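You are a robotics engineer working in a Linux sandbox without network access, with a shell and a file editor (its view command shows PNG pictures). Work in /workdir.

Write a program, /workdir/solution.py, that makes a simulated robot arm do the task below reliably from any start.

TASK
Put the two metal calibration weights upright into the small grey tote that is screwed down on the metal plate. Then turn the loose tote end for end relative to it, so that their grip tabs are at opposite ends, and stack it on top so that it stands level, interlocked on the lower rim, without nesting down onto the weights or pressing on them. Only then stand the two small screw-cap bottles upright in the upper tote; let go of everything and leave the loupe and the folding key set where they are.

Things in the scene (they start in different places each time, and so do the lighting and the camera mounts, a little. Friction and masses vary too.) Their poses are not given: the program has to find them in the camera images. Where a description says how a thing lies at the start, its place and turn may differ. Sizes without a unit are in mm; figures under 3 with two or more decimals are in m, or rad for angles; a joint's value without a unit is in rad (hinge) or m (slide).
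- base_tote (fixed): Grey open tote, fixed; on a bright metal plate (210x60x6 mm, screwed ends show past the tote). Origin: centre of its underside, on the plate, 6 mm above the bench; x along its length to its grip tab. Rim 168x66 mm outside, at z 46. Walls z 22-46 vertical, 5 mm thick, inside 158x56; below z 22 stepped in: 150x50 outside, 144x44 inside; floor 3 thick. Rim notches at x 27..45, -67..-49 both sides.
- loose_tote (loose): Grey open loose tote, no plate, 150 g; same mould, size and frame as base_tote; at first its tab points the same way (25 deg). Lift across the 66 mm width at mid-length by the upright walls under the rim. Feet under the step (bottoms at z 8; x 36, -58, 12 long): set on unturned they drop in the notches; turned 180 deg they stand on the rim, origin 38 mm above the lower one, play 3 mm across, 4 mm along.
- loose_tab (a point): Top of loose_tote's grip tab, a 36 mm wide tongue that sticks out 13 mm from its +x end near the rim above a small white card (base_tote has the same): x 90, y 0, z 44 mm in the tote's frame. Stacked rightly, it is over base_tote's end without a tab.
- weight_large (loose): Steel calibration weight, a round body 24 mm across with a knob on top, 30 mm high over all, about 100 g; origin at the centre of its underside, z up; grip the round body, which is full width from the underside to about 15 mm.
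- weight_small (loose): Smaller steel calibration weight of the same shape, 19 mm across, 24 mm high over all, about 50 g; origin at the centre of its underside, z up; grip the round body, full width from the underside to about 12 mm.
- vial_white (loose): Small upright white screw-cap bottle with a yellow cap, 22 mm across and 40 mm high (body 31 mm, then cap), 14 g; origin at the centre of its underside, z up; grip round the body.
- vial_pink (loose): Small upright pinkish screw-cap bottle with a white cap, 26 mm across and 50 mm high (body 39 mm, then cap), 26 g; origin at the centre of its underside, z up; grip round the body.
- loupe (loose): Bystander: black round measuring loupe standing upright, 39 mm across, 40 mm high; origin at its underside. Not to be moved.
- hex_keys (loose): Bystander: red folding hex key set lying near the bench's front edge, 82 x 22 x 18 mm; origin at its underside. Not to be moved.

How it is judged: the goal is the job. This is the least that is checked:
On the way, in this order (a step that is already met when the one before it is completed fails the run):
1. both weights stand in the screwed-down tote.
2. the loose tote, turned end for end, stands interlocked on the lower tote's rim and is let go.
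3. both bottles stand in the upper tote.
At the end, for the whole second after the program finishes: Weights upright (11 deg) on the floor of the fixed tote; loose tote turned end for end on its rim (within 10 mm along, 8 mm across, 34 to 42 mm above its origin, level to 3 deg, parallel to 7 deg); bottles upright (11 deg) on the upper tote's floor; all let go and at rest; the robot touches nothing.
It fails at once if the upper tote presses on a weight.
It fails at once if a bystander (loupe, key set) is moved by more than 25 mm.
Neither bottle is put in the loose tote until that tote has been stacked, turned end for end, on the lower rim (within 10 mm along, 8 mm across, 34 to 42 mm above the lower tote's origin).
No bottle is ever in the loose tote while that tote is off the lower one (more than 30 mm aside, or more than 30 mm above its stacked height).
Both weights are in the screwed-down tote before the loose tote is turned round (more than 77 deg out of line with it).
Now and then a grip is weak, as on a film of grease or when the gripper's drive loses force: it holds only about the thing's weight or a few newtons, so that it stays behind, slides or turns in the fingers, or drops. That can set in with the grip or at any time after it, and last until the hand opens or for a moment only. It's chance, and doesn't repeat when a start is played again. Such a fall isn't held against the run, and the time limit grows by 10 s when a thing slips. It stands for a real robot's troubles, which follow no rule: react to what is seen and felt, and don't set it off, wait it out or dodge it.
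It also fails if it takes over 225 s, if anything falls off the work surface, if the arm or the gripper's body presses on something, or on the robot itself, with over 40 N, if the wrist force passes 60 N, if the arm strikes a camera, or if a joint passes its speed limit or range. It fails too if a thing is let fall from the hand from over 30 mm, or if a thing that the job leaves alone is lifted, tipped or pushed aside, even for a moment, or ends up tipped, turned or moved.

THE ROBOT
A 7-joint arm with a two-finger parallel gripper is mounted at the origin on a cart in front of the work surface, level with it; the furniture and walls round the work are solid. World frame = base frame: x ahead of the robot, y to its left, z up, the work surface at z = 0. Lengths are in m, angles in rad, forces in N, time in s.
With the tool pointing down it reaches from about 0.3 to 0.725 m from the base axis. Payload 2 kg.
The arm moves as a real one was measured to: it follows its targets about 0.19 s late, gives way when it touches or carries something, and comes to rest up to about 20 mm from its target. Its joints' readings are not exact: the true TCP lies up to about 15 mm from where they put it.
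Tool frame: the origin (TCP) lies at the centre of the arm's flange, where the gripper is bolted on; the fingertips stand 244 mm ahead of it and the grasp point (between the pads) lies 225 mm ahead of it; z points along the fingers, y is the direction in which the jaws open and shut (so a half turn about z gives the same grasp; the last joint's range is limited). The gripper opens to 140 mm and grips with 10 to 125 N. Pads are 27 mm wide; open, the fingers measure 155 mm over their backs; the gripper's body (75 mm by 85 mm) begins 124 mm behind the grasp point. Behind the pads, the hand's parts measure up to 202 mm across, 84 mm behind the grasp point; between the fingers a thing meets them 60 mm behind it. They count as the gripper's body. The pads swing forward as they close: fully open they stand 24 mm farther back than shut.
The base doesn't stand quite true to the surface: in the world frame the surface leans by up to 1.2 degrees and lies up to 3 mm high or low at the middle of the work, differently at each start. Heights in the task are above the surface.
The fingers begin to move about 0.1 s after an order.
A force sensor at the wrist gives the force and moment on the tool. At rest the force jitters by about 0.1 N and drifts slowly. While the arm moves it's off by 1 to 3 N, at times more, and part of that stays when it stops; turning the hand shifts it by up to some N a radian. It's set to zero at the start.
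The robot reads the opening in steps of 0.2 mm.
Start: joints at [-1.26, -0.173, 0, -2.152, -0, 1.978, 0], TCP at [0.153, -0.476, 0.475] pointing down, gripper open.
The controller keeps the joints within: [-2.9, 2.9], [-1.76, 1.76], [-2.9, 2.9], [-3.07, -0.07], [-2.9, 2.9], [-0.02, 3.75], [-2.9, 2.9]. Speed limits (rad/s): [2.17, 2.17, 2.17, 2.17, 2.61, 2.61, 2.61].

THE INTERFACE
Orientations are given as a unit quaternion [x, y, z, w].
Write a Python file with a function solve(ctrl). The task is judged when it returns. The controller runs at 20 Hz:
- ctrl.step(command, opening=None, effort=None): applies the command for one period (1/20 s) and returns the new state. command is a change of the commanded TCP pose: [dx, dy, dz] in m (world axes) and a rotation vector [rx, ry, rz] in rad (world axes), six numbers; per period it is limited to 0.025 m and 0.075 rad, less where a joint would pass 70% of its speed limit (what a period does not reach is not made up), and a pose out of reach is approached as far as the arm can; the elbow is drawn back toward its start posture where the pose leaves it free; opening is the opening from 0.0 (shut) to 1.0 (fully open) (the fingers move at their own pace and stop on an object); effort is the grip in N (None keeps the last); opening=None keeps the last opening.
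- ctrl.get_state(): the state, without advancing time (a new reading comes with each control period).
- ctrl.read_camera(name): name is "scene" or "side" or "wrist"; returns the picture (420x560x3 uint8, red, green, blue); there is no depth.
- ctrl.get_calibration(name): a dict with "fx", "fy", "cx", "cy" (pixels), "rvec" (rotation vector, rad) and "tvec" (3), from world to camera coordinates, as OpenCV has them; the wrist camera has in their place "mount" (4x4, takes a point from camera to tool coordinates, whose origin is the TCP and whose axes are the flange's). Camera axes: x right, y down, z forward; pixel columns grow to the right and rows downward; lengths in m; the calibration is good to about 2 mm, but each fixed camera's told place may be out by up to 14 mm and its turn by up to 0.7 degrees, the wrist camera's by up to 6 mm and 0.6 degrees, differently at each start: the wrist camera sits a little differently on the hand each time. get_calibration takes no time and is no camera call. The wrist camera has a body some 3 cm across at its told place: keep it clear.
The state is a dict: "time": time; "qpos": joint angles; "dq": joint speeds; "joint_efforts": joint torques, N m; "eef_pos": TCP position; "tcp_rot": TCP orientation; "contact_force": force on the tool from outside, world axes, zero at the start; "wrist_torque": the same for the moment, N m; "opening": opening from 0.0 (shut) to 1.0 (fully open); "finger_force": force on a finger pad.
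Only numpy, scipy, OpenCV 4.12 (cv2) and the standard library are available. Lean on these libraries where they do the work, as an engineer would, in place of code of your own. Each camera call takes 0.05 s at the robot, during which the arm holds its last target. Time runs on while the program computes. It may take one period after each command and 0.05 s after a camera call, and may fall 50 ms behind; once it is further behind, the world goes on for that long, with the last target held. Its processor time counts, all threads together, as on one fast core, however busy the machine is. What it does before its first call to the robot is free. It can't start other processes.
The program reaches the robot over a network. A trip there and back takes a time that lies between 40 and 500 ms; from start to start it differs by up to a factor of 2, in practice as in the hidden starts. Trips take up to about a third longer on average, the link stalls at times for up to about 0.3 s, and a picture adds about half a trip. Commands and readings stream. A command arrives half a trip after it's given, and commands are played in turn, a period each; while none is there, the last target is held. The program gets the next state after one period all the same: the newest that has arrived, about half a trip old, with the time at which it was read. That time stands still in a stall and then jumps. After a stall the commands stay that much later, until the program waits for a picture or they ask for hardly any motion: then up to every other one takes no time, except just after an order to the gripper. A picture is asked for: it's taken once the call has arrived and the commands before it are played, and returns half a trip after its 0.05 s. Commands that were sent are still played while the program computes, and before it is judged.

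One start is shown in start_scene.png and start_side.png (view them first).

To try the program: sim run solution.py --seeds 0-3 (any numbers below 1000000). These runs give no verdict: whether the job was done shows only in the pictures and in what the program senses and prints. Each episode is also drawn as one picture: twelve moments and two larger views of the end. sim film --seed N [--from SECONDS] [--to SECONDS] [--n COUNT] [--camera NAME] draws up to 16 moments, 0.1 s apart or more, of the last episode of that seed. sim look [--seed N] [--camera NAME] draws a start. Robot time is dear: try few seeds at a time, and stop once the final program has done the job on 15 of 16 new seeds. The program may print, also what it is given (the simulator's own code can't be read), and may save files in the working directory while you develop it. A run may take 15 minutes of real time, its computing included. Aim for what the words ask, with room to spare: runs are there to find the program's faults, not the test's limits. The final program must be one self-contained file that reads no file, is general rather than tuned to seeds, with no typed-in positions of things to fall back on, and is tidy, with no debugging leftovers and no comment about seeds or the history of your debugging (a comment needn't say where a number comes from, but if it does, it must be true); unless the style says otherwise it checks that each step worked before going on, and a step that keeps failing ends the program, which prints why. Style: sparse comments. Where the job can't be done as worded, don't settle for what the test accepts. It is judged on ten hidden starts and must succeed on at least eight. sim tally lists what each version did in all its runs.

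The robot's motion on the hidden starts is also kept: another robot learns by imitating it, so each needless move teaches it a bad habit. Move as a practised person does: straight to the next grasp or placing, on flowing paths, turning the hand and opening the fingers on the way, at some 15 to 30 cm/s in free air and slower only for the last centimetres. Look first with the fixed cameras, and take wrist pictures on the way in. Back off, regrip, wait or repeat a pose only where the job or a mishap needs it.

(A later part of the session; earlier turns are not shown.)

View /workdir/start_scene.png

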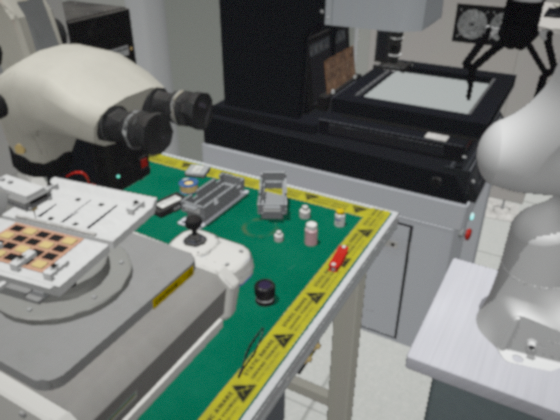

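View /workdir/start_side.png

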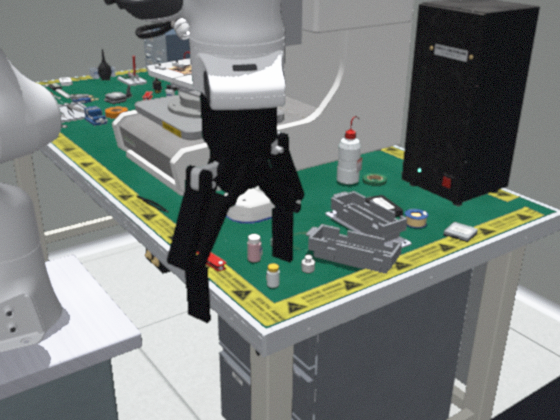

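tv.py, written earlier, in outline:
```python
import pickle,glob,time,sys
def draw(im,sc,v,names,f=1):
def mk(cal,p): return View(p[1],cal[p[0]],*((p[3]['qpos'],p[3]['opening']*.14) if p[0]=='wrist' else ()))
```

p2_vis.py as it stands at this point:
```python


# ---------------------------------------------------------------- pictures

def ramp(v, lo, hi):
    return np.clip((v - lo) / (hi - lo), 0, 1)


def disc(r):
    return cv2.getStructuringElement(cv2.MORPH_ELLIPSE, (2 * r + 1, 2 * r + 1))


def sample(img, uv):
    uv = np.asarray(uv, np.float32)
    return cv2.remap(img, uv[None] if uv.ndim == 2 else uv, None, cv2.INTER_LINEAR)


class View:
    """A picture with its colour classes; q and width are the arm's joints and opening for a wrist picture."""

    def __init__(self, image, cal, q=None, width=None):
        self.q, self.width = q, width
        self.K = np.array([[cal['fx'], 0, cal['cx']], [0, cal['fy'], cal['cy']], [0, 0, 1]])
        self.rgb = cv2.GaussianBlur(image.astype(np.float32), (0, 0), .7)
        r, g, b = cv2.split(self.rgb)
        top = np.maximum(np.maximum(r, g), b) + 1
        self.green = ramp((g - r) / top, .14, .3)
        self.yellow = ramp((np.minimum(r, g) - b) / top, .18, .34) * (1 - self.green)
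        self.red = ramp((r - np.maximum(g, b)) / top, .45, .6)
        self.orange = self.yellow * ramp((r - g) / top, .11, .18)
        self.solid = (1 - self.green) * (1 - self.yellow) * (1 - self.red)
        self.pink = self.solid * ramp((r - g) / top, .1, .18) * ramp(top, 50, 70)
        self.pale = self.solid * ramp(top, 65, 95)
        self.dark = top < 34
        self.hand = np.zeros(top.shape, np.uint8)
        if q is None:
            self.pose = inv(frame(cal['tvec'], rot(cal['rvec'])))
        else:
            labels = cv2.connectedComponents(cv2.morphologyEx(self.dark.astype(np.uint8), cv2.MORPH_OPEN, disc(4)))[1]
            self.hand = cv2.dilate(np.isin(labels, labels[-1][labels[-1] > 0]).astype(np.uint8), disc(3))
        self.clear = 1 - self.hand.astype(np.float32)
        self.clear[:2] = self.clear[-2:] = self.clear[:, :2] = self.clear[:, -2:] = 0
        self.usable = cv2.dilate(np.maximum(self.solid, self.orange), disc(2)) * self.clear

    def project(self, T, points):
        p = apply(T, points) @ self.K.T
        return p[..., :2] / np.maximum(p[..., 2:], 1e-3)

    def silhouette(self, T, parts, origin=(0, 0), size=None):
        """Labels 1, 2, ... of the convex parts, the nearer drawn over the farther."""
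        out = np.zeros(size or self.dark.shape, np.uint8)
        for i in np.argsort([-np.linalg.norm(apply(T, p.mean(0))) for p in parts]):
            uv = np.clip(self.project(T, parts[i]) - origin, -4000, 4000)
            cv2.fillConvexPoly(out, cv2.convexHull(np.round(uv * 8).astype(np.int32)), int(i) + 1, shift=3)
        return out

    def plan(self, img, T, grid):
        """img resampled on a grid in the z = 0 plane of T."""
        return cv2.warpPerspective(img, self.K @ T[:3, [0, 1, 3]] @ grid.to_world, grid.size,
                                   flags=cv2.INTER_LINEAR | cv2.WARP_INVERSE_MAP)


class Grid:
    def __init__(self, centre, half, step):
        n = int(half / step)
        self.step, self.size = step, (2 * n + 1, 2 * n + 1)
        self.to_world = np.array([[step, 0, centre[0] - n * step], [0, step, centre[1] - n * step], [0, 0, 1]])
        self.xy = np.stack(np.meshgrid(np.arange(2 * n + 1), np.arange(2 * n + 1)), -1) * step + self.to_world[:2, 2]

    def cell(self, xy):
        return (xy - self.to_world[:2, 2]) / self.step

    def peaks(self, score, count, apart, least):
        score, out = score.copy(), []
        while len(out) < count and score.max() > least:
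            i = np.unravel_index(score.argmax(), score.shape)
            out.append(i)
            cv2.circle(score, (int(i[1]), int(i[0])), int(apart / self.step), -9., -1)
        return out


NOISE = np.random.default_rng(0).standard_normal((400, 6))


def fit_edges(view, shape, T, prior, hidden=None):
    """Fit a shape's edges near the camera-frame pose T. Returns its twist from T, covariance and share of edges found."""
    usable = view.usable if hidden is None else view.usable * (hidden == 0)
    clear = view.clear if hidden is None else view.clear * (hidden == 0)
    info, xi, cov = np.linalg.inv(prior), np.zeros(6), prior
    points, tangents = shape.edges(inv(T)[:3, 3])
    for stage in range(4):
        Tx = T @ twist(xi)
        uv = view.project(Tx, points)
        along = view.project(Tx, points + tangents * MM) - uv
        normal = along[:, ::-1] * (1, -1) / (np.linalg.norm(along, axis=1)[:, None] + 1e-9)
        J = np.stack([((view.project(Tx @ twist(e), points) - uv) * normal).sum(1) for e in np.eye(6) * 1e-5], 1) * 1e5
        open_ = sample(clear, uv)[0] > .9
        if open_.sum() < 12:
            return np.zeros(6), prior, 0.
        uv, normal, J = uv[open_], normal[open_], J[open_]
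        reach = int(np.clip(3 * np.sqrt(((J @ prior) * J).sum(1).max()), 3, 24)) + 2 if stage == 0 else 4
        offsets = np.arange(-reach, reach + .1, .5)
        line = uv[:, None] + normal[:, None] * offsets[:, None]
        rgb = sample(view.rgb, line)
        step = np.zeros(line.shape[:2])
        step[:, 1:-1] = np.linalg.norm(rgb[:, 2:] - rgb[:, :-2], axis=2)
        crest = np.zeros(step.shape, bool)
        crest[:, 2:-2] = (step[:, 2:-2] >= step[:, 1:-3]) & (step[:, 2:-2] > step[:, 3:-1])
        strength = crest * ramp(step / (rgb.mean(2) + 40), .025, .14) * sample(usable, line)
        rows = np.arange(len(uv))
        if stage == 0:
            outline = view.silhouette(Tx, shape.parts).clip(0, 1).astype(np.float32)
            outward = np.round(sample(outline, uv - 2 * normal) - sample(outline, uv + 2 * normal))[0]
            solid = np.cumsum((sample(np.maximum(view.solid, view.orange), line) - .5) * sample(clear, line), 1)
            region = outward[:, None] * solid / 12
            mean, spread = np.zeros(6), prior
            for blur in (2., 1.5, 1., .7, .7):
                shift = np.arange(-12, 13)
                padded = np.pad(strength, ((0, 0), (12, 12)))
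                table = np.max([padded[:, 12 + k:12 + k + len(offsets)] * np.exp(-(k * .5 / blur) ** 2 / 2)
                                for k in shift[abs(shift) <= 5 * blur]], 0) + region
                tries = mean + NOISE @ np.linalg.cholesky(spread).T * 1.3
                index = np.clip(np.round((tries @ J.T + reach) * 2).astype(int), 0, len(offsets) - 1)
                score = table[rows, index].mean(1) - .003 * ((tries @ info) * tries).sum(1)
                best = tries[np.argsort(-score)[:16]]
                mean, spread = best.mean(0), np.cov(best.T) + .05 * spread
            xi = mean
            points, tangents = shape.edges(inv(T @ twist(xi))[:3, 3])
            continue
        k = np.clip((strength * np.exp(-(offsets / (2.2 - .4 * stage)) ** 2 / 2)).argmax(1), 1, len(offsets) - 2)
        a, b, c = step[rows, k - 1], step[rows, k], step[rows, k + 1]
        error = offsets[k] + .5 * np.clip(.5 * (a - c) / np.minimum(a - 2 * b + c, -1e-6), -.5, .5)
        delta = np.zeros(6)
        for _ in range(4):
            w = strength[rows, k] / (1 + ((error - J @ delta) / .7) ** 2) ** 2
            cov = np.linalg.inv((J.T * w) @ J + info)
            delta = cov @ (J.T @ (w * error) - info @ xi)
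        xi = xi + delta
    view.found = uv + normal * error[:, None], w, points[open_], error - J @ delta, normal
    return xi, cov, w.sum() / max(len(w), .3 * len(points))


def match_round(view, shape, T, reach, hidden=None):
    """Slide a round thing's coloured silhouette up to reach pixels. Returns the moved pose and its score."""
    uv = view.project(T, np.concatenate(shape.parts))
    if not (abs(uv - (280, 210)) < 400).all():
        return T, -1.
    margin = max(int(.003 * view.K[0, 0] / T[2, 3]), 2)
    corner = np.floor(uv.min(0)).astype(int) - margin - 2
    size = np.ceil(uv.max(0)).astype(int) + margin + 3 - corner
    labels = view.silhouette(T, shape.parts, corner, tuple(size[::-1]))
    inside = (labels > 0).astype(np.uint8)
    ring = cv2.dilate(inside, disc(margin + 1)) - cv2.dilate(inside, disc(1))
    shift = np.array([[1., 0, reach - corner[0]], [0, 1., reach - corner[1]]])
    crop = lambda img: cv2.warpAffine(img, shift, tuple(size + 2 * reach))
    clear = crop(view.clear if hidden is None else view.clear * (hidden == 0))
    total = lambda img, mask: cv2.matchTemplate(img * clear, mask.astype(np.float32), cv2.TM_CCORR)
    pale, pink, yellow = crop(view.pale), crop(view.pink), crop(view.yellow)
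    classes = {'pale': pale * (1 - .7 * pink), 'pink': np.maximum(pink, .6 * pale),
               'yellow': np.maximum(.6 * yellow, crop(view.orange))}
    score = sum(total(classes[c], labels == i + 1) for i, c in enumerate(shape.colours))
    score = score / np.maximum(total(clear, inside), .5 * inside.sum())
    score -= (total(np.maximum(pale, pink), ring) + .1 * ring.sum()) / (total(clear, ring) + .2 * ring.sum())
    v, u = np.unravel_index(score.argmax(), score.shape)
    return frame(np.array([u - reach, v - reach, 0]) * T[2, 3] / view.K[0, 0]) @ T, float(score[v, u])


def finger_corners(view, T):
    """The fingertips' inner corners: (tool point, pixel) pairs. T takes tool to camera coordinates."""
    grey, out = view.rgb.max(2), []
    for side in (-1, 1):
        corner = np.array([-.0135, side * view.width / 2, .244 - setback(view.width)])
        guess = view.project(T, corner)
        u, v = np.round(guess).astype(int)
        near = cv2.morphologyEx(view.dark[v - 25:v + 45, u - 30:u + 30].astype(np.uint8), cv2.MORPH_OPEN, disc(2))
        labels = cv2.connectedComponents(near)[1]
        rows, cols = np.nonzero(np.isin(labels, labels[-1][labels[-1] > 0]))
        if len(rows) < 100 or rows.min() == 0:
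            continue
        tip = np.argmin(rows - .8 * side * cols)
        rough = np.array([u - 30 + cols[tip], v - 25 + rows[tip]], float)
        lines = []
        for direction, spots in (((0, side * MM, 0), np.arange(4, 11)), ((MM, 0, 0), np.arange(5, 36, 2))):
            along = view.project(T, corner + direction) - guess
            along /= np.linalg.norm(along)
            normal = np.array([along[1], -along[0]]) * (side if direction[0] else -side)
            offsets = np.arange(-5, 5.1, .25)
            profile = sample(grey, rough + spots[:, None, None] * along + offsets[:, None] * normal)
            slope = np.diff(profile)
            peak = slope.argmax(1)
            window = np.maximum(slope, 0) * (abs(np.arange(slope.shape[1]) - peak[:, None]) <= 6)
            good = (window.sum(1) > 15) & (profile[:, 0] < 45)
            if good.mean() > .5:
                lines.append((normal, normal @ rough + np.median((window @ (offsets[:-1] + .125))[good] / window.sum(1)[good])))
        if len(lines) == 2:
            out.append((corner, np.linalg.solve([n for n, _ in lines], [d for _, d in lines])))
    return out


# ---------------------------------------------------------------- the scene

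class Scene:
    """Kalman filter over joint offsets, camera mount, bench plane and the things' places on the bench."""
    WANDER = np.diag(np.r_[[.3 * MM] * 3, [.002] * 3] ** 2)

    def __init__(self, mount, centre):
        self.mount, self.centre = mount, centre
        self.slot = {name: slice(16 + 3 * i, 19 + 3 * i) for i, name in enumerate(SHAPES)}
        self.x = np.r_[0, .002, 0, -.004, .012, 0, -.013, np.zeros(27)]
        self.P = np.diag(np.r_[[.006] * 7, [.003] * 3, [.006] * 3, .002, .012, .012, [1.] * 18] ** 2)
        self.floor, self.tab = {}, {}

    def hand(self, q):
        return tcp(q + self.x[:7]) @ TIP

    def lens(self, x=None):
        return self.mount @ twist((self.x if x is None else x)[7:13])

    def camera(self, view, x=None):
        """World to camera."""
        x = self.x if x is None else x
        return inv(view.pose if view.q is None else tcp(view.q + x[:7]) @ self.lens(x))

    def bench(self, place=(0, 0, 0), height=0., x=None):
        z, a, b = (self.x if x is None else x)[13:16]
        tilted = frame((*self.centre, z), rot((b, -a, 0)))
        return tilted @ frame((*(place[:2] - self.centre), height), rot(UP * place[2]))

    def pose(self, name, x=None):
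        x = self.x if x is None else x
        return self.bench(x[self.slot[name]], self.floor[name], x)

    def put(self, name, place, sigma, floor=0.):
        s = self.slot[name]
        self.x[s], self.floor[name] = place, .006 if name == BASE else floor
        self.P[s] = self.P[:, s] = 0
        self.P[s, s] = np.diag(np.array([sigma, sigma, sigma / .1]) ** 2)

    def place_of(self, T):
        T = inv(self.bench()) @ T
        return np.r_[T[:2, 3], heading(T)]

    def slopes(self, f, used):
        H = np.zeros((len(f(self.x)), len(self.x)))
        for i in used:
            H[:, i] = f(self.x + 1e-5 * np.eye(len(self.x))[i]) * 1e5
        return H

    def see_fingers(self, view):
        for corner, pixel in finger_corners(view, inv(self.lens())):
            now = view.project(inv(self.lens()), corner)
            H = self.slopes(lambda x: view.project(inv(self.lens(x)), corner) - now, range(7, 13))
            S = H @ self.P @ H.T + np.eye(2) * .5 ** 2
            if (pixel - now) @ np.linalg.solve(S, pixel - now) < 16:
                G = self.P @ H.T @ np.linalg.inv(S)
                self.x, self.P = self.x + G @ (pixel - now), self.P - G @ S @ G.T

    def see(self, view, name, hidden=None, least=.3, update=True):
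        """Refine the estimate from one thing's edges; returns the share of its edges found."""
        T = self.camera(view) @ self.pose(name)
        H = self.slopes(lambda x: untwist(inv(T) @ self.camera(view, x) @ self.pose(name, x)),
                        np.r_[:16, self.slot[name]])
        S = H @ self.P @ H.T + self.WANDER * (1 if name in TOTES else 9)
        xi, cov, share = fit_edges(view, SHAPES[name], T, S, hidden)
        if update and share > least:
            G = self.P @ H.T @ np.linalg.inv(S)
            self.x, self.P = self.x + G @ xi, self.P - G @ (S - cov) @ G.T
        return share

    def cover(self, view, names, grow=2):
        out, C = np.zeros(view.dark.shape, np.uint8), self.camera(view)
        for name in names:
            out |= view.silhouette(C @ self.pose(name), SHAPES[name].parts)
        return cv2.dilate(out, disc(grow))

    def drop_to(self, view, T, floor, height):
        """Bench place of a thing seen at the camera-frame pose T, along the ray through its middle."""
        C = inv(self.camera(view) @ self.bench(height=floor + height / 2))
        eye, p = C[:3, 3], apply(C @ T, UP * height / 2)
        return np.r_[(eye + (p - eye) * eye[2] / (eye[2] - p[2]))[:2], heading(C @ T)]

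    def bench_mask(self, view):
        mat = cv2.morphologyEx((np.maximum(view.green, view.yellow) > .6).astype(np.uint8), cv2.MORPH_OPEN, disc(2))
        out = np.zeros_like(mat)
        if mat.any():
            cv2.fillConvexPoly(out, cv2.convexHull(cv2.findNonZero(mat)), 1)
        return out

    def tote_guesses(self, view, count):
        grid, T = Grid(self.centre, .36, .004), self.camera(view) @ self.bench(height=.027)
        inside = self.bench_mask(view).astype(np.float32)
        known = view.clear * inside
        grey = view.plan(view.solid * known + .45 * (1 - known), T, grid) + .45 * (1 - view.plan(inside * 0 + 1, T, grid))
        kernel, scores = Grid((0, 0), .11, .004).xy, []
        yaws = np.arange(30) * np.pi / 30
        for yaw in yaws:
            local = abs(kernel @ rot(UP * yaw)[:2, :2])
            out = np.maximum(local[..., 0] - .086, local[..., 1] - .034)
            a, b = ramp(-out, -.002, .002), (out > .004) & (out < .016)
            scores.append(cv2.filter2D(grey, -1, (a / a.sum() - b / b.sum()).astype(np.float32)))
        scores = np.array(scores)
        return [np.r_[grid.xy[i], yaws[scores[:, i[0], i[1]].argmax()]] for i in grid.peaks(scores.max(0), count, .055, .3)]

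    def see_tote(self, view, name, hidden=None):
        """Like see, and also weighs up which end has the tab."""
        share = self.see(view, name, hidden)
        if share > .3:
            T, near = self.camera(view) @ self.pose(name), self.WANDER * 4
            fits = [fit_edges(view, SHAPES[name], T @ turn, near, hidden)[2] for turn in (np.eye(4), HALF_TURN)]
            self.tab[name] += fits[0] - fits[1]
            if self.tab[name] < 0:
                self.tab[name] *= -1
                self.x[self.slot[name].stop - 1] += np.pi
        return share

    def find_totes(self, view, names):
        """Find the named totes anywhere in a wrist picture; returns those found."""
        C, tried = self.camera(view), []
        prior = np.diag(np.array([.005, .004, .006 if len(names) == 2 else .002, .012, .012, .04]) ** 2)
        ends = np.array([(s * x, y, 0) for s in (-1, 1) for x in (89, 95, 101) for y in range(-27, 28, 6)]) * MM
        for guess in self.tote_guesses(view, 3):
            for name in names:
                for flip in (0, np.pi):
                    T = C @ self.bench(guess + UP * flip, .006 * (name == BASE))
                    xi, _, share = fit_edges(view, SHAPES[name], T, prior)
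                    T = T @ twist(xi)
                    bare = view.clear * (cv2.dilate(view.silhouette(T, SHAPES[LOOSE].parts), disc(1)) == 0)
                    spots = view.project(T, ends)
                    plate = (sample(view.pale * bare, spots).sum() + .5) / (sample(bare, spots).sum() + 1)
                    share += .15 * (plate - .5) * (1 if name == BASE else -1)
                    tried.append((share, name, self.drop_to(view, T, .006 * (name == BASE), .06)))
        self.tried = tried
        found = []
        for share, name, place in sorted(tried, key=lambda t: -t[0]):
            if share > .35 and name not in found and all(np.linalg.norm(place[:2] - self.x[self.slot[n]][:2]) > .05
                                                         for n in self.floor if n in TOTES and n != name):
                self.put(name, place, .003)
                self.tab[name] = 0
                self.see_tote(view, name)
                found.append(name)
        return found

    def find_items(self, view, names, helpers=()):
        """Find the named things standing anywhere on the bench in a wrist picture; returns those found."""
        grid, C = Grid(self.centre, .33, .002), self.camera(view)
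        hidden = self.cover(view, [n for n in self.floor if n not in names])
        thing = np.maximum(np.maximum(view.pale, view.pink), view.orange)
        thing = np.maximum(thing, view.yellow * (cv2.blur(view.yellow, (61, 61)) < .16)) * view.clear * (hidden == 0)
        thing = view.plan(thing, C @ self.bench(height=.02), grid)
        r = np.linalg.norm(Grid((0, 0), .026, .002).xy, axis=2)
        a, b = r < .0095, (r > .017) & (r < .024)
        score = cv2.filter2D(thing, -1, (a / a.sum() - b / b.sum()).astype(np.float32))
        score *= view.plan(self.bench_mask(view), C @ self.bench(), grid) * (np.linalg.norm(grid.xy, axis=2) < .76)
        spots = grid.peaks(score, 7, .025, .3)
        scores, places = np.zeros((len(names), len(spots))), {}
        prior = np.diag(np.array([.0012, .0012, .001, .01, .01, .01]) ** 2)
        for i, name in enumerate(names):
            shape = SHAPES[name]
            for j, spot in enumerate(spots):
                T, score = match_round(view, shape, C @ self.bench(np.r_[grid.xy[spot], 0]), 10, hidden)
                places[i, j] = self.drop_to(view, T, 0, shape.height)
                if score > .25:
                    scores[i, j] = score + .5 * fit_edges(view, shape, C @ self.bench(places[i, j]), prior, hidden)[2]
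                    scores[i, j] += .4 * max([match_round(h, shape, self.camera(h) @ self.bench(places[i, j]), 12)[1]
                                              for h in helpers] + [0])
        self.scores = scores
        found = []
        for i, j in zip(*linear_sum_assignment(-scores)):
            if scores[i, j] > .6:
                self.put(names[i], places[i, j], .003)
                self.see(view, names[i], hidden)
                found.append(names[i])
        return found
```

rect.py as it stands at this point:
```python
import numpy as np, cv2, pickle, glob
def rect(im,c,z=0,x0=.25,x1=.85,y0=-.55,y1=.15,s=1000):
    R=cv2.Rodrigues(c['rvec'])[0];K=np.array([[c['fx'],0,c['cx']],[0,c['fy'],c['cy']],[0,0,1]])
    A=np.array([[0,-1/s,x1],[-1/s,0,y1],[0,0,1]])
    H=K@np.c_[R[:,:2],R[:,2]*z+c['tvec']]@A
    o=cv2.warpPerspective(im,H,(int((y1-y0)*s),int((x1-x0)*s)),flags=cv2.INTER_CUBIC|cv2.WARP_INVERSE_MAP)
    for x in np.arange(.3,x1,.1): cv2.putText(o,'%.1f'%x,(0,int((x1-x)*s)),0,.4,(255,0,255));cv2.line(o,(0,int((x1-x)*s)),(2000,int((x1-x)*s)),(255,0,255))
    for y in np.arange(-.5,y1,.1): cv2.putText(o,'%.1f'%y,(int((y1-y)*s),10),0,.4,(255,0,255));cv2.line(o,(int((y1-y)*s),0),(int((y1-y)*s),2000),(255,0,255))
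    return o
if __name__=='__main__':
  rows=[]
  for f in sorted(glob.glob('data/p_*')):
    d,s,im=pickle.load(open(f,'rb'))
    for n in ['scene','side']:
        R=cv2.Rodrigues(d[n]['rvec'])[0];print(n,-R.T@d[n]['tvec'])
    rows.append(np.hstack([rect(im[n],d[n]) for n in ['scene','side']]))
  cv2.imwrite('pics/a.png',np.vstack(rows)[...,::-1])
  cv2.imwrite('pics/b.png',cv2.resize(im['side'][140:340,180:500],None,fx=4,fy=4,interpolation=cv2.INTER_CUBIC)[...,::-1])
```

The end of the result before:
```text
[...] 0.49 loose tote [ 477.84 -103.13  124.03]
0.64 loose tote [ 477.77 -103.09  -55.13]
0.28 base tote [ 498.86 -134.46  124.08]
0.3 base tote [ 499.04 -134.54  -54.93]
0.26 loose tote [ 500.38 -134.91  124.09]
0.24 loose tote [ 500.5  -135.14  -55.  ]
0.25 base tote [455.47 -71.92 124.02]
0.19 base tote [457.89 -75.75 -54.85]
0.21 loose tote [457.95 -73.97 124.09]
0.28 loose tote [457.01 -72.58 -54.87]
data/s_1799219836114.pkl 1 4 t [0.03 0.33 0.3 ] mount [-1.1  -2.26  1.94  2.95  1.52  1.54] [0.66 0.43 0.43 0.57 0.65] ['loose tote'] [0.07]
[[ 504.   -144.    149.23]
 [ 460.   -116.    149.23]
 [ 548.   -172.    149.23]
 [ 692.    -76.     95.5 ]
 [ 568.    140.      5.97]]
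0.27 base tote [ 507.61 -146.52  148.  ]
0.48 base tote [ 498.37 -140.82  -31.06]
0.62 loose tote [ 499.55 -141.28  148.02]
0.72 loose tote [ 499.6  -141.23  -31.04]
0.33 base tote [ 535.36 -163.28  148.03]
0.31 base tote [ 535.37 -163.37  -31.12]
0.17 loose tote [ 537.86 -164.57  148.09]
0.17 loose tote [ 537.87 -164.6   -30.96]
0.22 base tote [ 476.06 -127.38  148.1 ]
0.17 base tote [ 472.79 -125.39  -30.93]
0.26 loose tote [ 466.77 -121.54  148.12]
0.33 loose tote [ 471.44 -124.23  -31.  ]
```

```bash
cd /workdir; python3 - <<'E'
s=open('p2_vis.py').read()
s=s.replace("(out > .004) & (out < .016)","(out > .008) & (out < .02)").replace("Grid((0, 0), .11, .004)","Grid((0, 0), .12, .004)")
a=s.index("        scores = np.array(scores)");b=s.index("    def see_tote")
s=s[:a]+'''        score, yaw, out = np.max(scores, 0), yaws[np.argmax(scores, 0)], []
        while len(out) < count and score.max() > .25:
            i = np.unravel_index(score.argmax(), score.shape)
            out.append(np.r_[grid.xy[i], yaw[i]])
            score[(abs((grid.xy - grid.xy[i]) @ rot(UP * yaw[i])[:2, :2]) < (.12, .055)).all(2)] = 0
        return out

'''+s[b:]
s=s.replace("self.tote_guesses(view, 3):\n            for name in names:\n                for flip in (0, np.pi):","self.tote_guesses(view, 4):\n            for name in names:\n                for flip in (0, np.pi):")
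s=s.replace(""".006 * (name == BASE), .06)))
""",""".006 * (name == BASE), .06)))
                    if share < .3:
                        break
""")
open('p2_vis.py','w').write(s)
E
export OMP_NUM_THREADS=1 OPENBLAS_NUM_THREADS=1; python3 tv.py | grep data| cut -c25-; cat > tw.py <<'E'
from tv import *
O=[]
for f in sorted(glob.glob('data/e_*'))+sorted(glob.glob('data/s_*')):
    cal,log,pics=pickle.load(open(f,'rb'));H=[mk(cal,p) for p in pics[:2]]
    g=Grid((0,0),.8,.005)
    mat=np.max([v.plan(np.maximum(v.green,v.yellow),inv(v.pose),g) for v in H],0)>.6
    mat=cv2.morphologyEx(mat.astype(np.uint8),cv2.MORPH_CLOSE,disc(10))
    r=np.linalg.norm(g.xy,axis=2);d=cv2.distanceTransform(mat*(r<.78),cv2.DIST_L2,5);w=d**2
    print(np.tensordot(w,g.xy,2)/w.sum()*1000);O.append((d*6).clip(0,255)[80:280,200:])
cv2.imwrite('pics/b.png',np.vstack([np.hstack(O[:8]),np.hstack(O[8:])]))
cal,log,pics=pickle.load(open(sorted(glob.glob('data/e_*'))[0],'rb'))
cv2.imwrite('pics/c.png',cv2.resize(np.hstack([pics[4][1],pics[3][1]]),None,fx=1.7,fy=1.7)[...,::-1])
E
python3 tw.py
```

View /workdir/pics/c.png

```text
 2 4 t [0.04 0.36 0.28] mount [-0.66 -3.32  2.57  2.08 -0.8   3.9 ] [0.59 0.56 0.4  0.58 0.58 0.77] ['loose tote', 'base tote'] [0.13 0.09]
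 2 4 t [0.03 0.42 0.29] mount [ 3.12 -2.77  3.4   0.89  3.57  0.79] [0.59 0.52 0.47 0.57 0.67 0.72] ['loose tote', 'base tote'] [0.11 0.08]
 2 4 t [0.03 0.39 0.33] mount [0.35 0.06 4.5  3.73 0.88 1.81] [0.69 0.6  0.49 0.5  0.57 0.58] ['loose tote', 'base tote'] [0.12 0.07]
 2 4 t [0.03 0.43 0.31] mount [-0.47 -3.45 -0.09  3.74 -2.27 -5.6 ] [0.61 0.62 0.44 0.5  0.5  0.72] ['base tote', 'loose tote'] [0.08 0.11]
 2 4 t [0.03 0.42 0.29] mount [ 0.21  1.18 -2.18 -4.09  0.83  7.59] [0.64 0.57 0.43 0.45 0.58 0.68] ['loose tote', 'base tote'] [0.1  0.09]
 2 4 t [0.03 0.35 0.27] mount [-1.12 -1.87  6.05 -0.49 -0.69  4.37] [0.67 0.61 0.44 0.51 0.66 0.75] ['loose tote', 'base tote'] [0.14 0.09]
 2 4 t [0.03 0.33 0.29] mount [-0.76  4.05  0.51 -2.   -2.21 -3.87] [0.67 0.62 0.44 0.44 0.67 0.65] ['loose tote', 'base tote'] [0.12 0.08]
 2 4 t [0.02 0.39 0.28] mount [ 2.06 -0.68  3.5   2.17 -1.11  5.38] [0.58 0.57 0.55 0.54 0.55 0.64] ['base tote', 'loose tote'] [0.1  0.12]
 2 4 t [0.02 0.41 0.29] mount [ 3.28 -2.89 -2.35  0.14  2.79  3.74] [0.63 0.61 0.57 0.44 0.54 0.64] ['loose tote', 'base tote'] [0.11 0.11]
 2 4 t [0.02 0.39 0.28] mount [-1.78 -3.5  -1.58  3.86 -1.26 -1.43] [0.75 0.58 0.56 0.59 0.56 0.72] ['loose tote', 'base tote'] [0.15 0.07]
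 2 4 t [0.02 0.39 0.3 ] mount [-0.38  0.19  2.93 -2.57  0.94  0.37] [0.62 0.59 0.52 0.59 0.49 0.56] ['loose tote', 'base tote'] [0.09 0.09]
 2 4 t [0.03 0.42 0.29] mount [ 1.65 -1.81  3.02  1.64  1.06 -6.11] [0.69 0.62 0.43 0.56 0.54 0.7 ] ['loose tote', 'base tote'] [0.12 0.1 ]
 2 4 t [0.03 0.44 0.33] mount [ 0.71  0.62  5.97  0.63  1.98 -0.84] [0.58 0.58 0.58 0.49 0.64 0.77] ['base tote', 'loose tote'] [0.08 0.09]
 2 4 t [0.02 0.43 0.33] mount [-0.18  0.56  3.52 -2.26 -1.1   0.1 ] [0.6  0.57 0.59 0.37 0.62 0.68] ['base tote', 'loose tote'] [0.1  0.06]
 2 4 t [0.03 0.42 0.3 ] mount [-1.23 -2.19  2.43  2.77  1.47  2.41] [0.66 0.57 0.43 0.44 0.58 0.66] ['loose tote', 'base tote'] [0.09 0.1 ]
 2 4 t [0.03 0.42 0.31] mount [ 4.42 -0.78  2.16  1.98  2.01 -0.98] [0.64 0.63 0.42 0.37 0.7  0.71] ['base tote', 'loose tote'] [0.11 0.11]
[526.88 -41.46]
[481.39 -17.92]
[475.91  20.67]
[519.99  -0.15]
[529.83 -38.58]
[540.49 -15.88]
[515.16 -10.86]
[494.9    8.02]
[531.99 -20.63]
[529.06 -31.09]
[486.71  -0.82]
[518.14 -42.9 ]
[532.44 -30.71]
[494.15  -6.59]
[478.34  -7.36]
[509.68  89.33]
[ WARN:0@0.666] global loadsave.cpp:1063 imwrite_ Unsupported depth image for selected encoder is fallbacked to CV_8U.
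```

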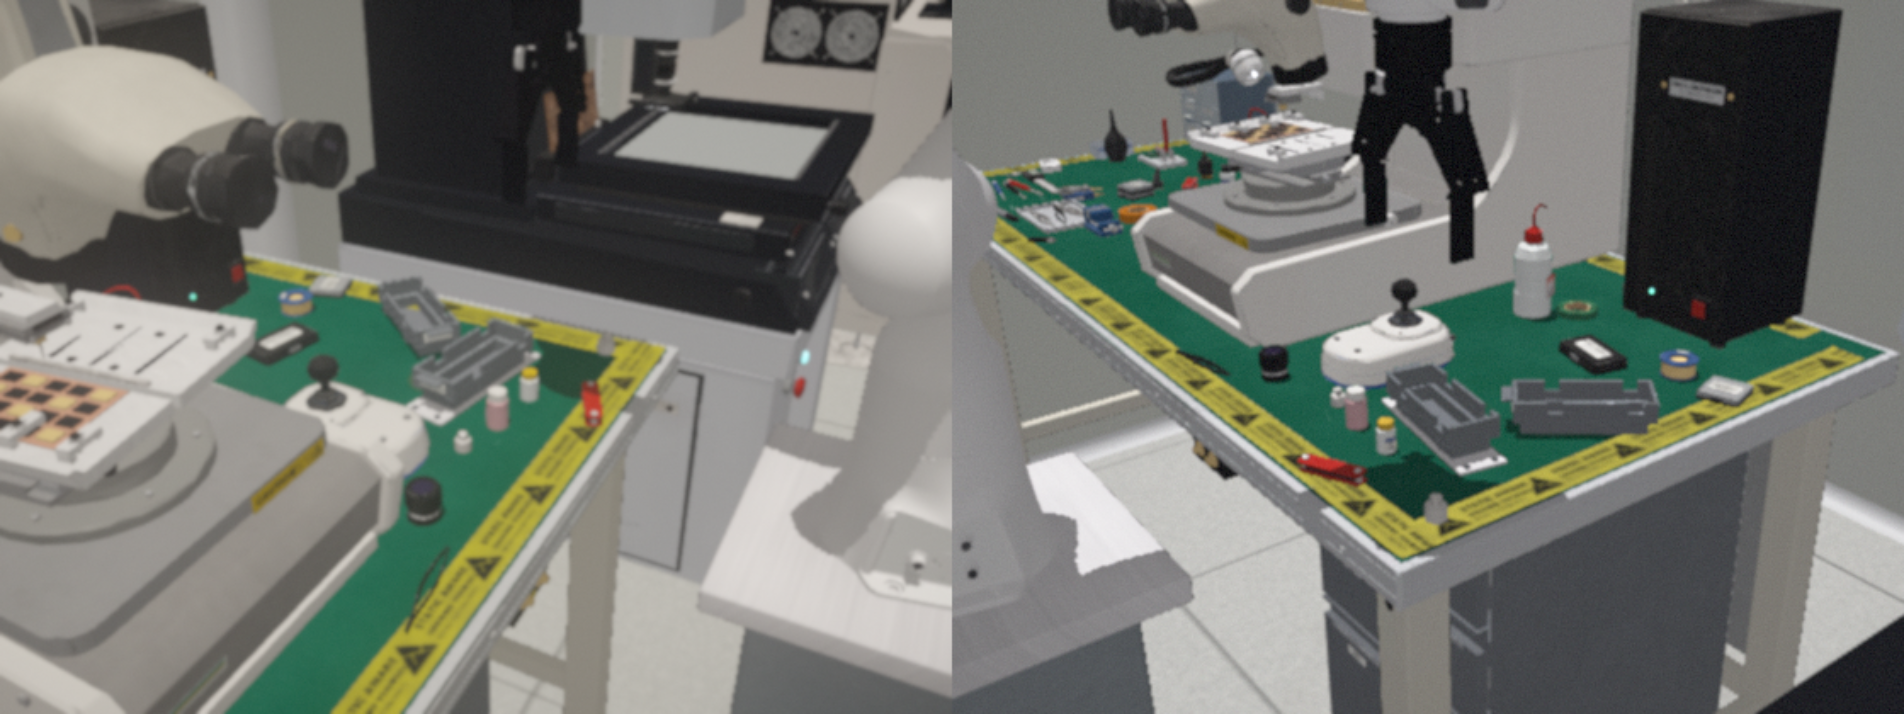

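```bash
cd /workdir; cat >> p2_vis.py <<'E'


def work_centre(views):
    """Middle of the things that both fixed cameras see standing on the mat within reach."""
    grid, votes = Grid((0, 0), .8, .004), []
    for view in views:
        mat = cv2.morphologyEx((np.maximum(view.green, view.yellow) > .6).astype(np.uint8), cv2.MORPH_OPEN, disc(1))
        things = cv2.morphologyEx(mat, cv2.MORPH_CLOSE, disc(22)) * np.maximum(view.solid * ~view.dark, view.orange)
        T = inv(view.pose) @ frame(UP * .02)
        votes.append([cv2.dilate((view.plan(m.astype(np.float32), T, grid) > .5).astype(np.uint8), disc(2))
                      for m in (things, view.dark)])
    (a, a_blind), (b, b_blind) = votes
    seen = cv2.morphologyEx(a & (b | b_blind) | b & a_blind, cv2.MORPH_OPEN, disc(2))
    xy = grid.xy[(seen > 0) & (abs(np.linalg.norm(grid.xy, axis=2) - .54) < .2)]
    if len(xy) < 50:
        raise GiveUp('the fixed cameras show nothing on the bench')
    xy = xy[np.linalg.norm(xy - np.median(xy, 0), axis=1) < .27]
    work_centre.xy = xy
    return np.percentile(xy, (1, 99), axis=0).mean(0)
E
cat > tw.py <<'E'
from tv import *
import io,contextlib
O=[]
for f in sorted(glob.glob('data/e_*'))+sorted(glob.glob('data/s_*')):
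    with contextlib.redirect_stdout(io.StringIO()): cal,pics,sc,v,n=start(f)
    H=[mk(cal,p) for p in pics[:2]];t=time.process_time();c=work_centre(H);t=time.process_time()-t
    P=np.concatenate([apply(sc.pose(k),SHAPES[k].parts[1])[:,:2] for k in n])
    print(c*1000,(P.min(0)+P.max(0))*500,(P.min(0)-c)*1000,(P.max(0)-c)*1000,t)
    im=np.zeros((300,350,3),np.uint8)
    for Q,col in((work_centre.xy,(200,200,200)),(P,(0,0,255)),([c],(0,255,0))):
        for p in Q: cv2.circle(im,(int((p[1]+.35)*500),int((p[0]-.25)*500)),2,col,-1)
    O.append(im)
cv2.imwrite('pics/b.png',np.vstack([np.hstack(O[i:i+4]) for i in range(0,16,4)]))
E
export OMP_NUM_THREADS=1 OPENBLAS_NUM_THREADS=1; python3 tw.py
```

View /workdir/pics/b.png

```text
[528. -24.] [568.92 -95.51] [-138.07 -230.19] [219.9   87.17] 0.037454255999999964
[540.  16.] [ 555.98 -122.66] [-157.02 -272.02] [188.98  -5.3 ] 0.03885341500000017
[534.  38.] [ 581.26 -104.89] [ -93.43 -283.07] [187.94  -2.7 ] 0.040299875000000096
[542. -18.] [ 534.64 -145.27] [-166.29 -252.2 ] [151.57  -2.35] 0.03544556599999993
[540. -16.] [ 557.29 -103.99] [-159.02 -198.93] [193.59  22.95] 0.03685334600000001
[536. -22.] [605.38 -38.03] [-110.55 -204.94] [249.31 172.88] 0.03624415599999953
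[550. -26.] [ 565.1  -121.09] [-145.21 -216.3 ] [175.42  26.12] 0.04351141400000014
[540.  12.] [ 589.92 -107.03] [-111.45 -269.86] [211.28  31.8 ] 0.041001434
[534. -52.] [ 580.24 -107.58] [-114.76 -183.42] [207.25  72.26] 0.036336136000000074
[532. -28.] [ 580.7  -103.95] [-138.7  -209.44] [236.1   57.54] 0.034985935999999995
[567.16 -52.  ] [580.04 -60.28] [-151.08 -173.82] [176.84 157.26] 0.03637100599999954
[540.   -69.22] [ 575.56 -101.96] [-111.08 -184.75] [182.2  119.26] 0.03359958699999943
[540.02 -26.  ] [567.19 -75.58] [-137.67 -208.7 ] [192.02 109.53] 0.037704436000000285
[540.   -37.72] [ 565.97 -129.37] [-140.88 -217.5 ] [192.81  34.19] 0.03622028600000071
[536.  -8.] [565.71 -62.78] [-147.4  -248.86] [206.83 139.29] 0.03984130400000119
[538. -14.] [583.5  -59.72] [-111.29 -186.68] [202.29  95.24] 0.03774698600000015
```

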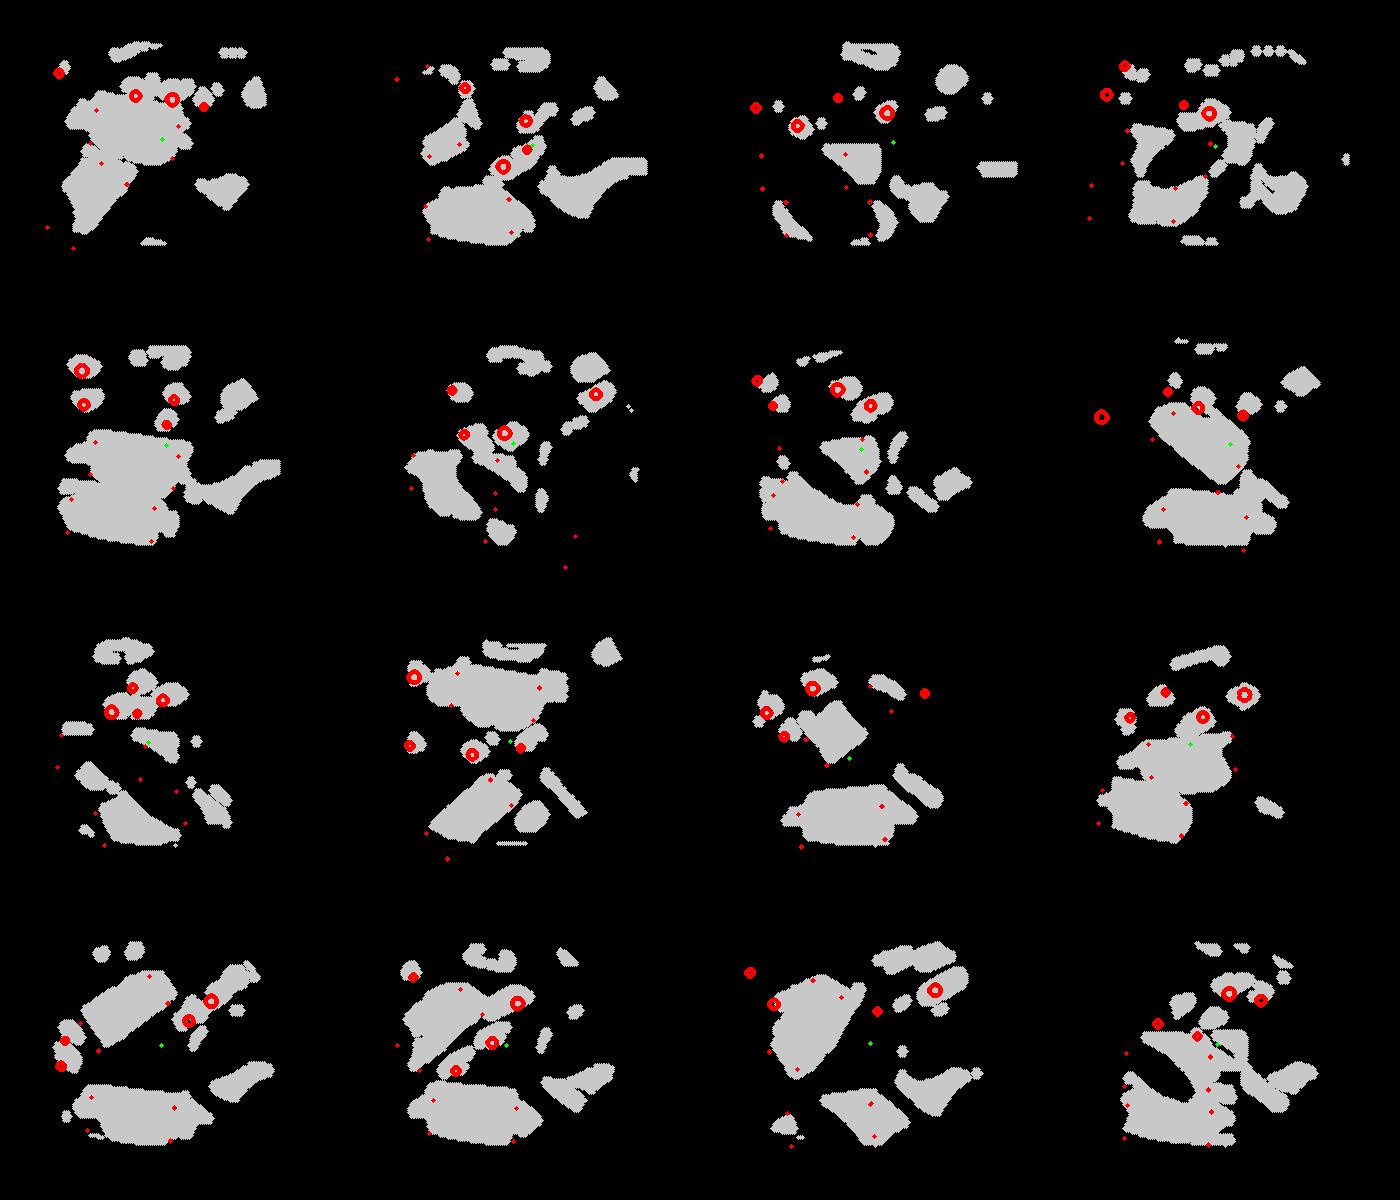

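```bash
cd /workdir; python3 - <<'E'
s=open('p2_vis.py').read()
s=s.replace("cv2.MORPH_CLOSE, disc(22)) *","cv2.MORPH_CLOSE, np.ones((75, 75), np.uint8)) *")
s=s.replace("""        votes.append([cv2.dilate((view.plan(m.astype(np.float32), T, grid) > .5).astype(np.uint8), disc(2))
                      for m in (things, view.dark)])
    (a, a_blind), (b, b_blind) = votes
    seen = cv2.morphologyEx(a & (b | b_blind) | b & a_blind, cv2.MORPH_OPEN, disc(2))
    xy = grid.xy[(seen > 0) &""","""        votes.append(cv2.dilate(view.plan(things, T, grid), disc(2)) > .5)
    xy = grid.xy[np.all(votes, 0) &""")
s=s.replace("""    xy = xy[np.linalg.norm(xy - np.median(xy, 0), axis=1) < .27]
""","").replace("np.percentile(xy, (1, 99), axis=0).mean(0)","np.median(xy, 0)")
open('p2_vis.py','w').write(s)
E
export OMP_NUM_THREADS=1 OPENBLAS_NUM_THREADS=1; python3 tw.py
```

View /workdir/pics/b.png

```text
[504. -84.] [568.92 -95.51] [-114.07 -170.19] [243.9  147.17] 0.010006956000000011
[548. -44.] [ 555.98 -122.66] [-165.02 -212.02] [180.98  54.7 ] 0.011728574999999797
[604. -68.] [ 581.26 -104.89] [-163.43 -177.07] [117.94 103.3 ] 0.01172991599999973
[564.  20.] [ 534.64 -145.27] [-188.29 -290.2 ] [129.57 -40.35] 0.011040056000000131
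[560. -48.] [ 557.29 -103.99] [-179.02 -166.93] [173.59  54.95] 0.011684315000000112
[584.   0.] [605.38 -38.03] [-158.55 -226.94] [201.31 150.88] 0.010307866000000665
[592. -28.] [ 565.1  -121.09] [-187.21 -214.3 ] [133.42  28.12] 0.009523306000000176
[572.  52.] [ 589.92 -107.03] [-143.45 -309.86] [179.28  -8.2 ] 0.011057375000000036
[560. -44.] [ 580.24 -107.58] [-140.76 -191.42] [181.25  64.26] 0.011508616000000416
[464. -40.] [ 580.7  -103.95] [ -70.7  -197.44] [304.1   69.54] 0.011362476000000399
[516.  36.] [580.04 -60.28] [ -99.92 -261.82] [228.    69.26] 0.010732405999998917
[560. -20.] [ 575.56 -101.96] [-131.08 -233.97] [162.2   70.04] 0.011104635000000584
[528. -20.] [567.19 -75.58] [-125.65 -214.7 ] [204.04 103.53] 0.010094605999999118
[552. -52.] [ 565.97 -129.37] [-152.88 -203.22] [180.81  48.47] 0.010971746000000948
[540. -32.] [565.71 -62.78] [-151.4  -224.86] [202.83 163.29] 0.011520084999999014
[584. -24.] [583.5  -59.72] [-157.29 -176.68] [156.29 105.24] 0.010805256000001151
```

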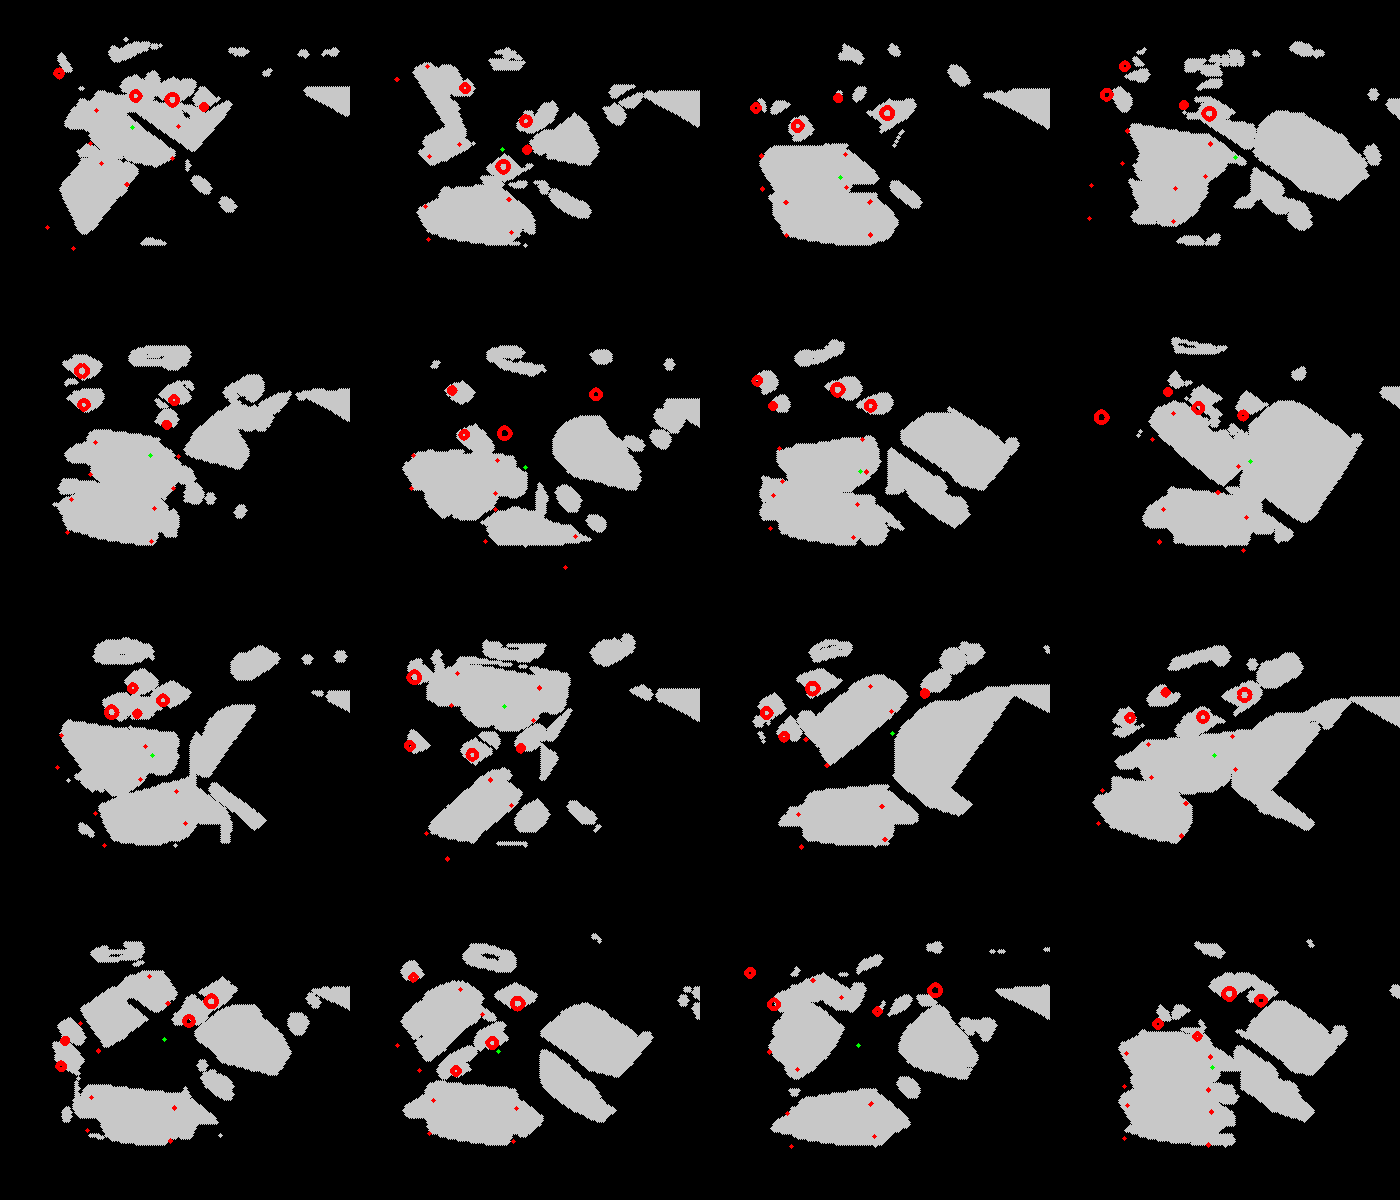

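```bash
cd /workdir; python3 - <<'E'
s=open('p2_vis.py').read()
s=s[:s.index("def work_centre")]+'''def work_centre(views):
    """The point at mid-reach on the bearing where both fixed cameras see tote grey on the mat."""
    grid, votes = Grid((0, 0), .8, .004), []
    for view in views:
        mat = cv2.morphologyEx((np.maximum(view.green, view.yellow) > .6).astype(np.uint8), cv2.MORPH_OPEN, disc(1))
        level = view.rgb[..., 1]
        grey = view.solid * ~view.dark * (level < 1.35 * np.median(level[view.green > .9]))
        grey *= cv2.morphologyEx(mat, cv2.MORPH_CLOSE, np.ones((75, 75), np.uint8))
        votes.append(view.plan(grey, inv(view.pose) @ frame(UP * .02), grid) > .5)
    both = cv2.morphologyEx(np.all(votes, 0).astype(np.uint8), cv2.MORPH_OPEN, disc(2))
    xy = grid.xy[(both > 0) & (np.linalg.norm(grid.xy, axis=2) < .76)]
    if len(xy) < 30:
        raise GiveUp('the fixed cameras show no tote on the bench')
    work_centre.xy = xy
    middle = np.median(xy, 0)
    return middle * .51 / np.linalg.norm(middle)
'''
open('p2_vis.py','w').write(s)
E
export OMP_NUM_THREADS=1 OPENBLAS_NUM_THREADS=1; python3 tw.py
```

View /workdir/pics/b.png

```text
[ 496.4  -117.01] [568.92 -95.51] [-106.46 -137.19] [251.51 180.17] 0.013247674999999903
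[501.63 -92.02] [ 555.98 -122.66] [-118.65 -164.01] [227.35 102.72] 0.012567814999999705
[504.11 -77.32] [ 581.26 -104.89] [ -63.53 -167.75] [217.84 112.61] 0.010125846999999855
[502.78 -85.51] [ 534.64 -145.27] [-127.08 -184.69] [190.79  65.16] 0.011818045000000055
[503.81 -79.22] [ 557.29 -103.99] [-122.83 -135.71] [229.78  86.17] 0.01086188599999982
[505.22 -69.69] [605.38 -38.03] [ -79.76 -157.26] [280.09 220.56] 0.011712886000000644
[505.06 -70.83] [ 565.1  -121.09] [-100.27 -171.47] [220.36  70.95] 0.011733566000000195
[509.42 -24.4 ] [ 589.92 -107.03] [ -80.86 -233.46] [241.87  68.2 ] 0.011776754999999639
[506.11 -62.85] [ 580.24 -107.58] [ -86.88 -172.57] [235.14  83.11] 0.012490475999999973
[503.06 -83.84] [ 580.7  -103.95] [-109.76 -153.59] [265.04 113.38] 0.011197885999999713
[509.02 -31.62] [580.04 -60.28] [ -92.94 -194.2 ] [234.98 136.88] 0.012012294999999895
[501.77 -91.23] [ 575.56 -101.96] [ -72.86 -162.73] [220.42 141.28] 0.01121457600000042
[506.65 -58.34] [567.19 -75.58] [-104.31 -176.36] [225.38 141.87] 0.009194336999998498
[501.23 -94.17] [ 565.97 -129.37] [-102.11 -161.05] [231.58  90.65] 0.012627675000000949
[504.45 -75.07] [565.71 -62.78] [-115.85 -181.79] [238.38 206.36] 0.011307054999999622
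[503.65 -80.2 ] [583.5  -59.72] [ -76.94 -120.48] [236.64 161.44] 0.011693956000000227
```

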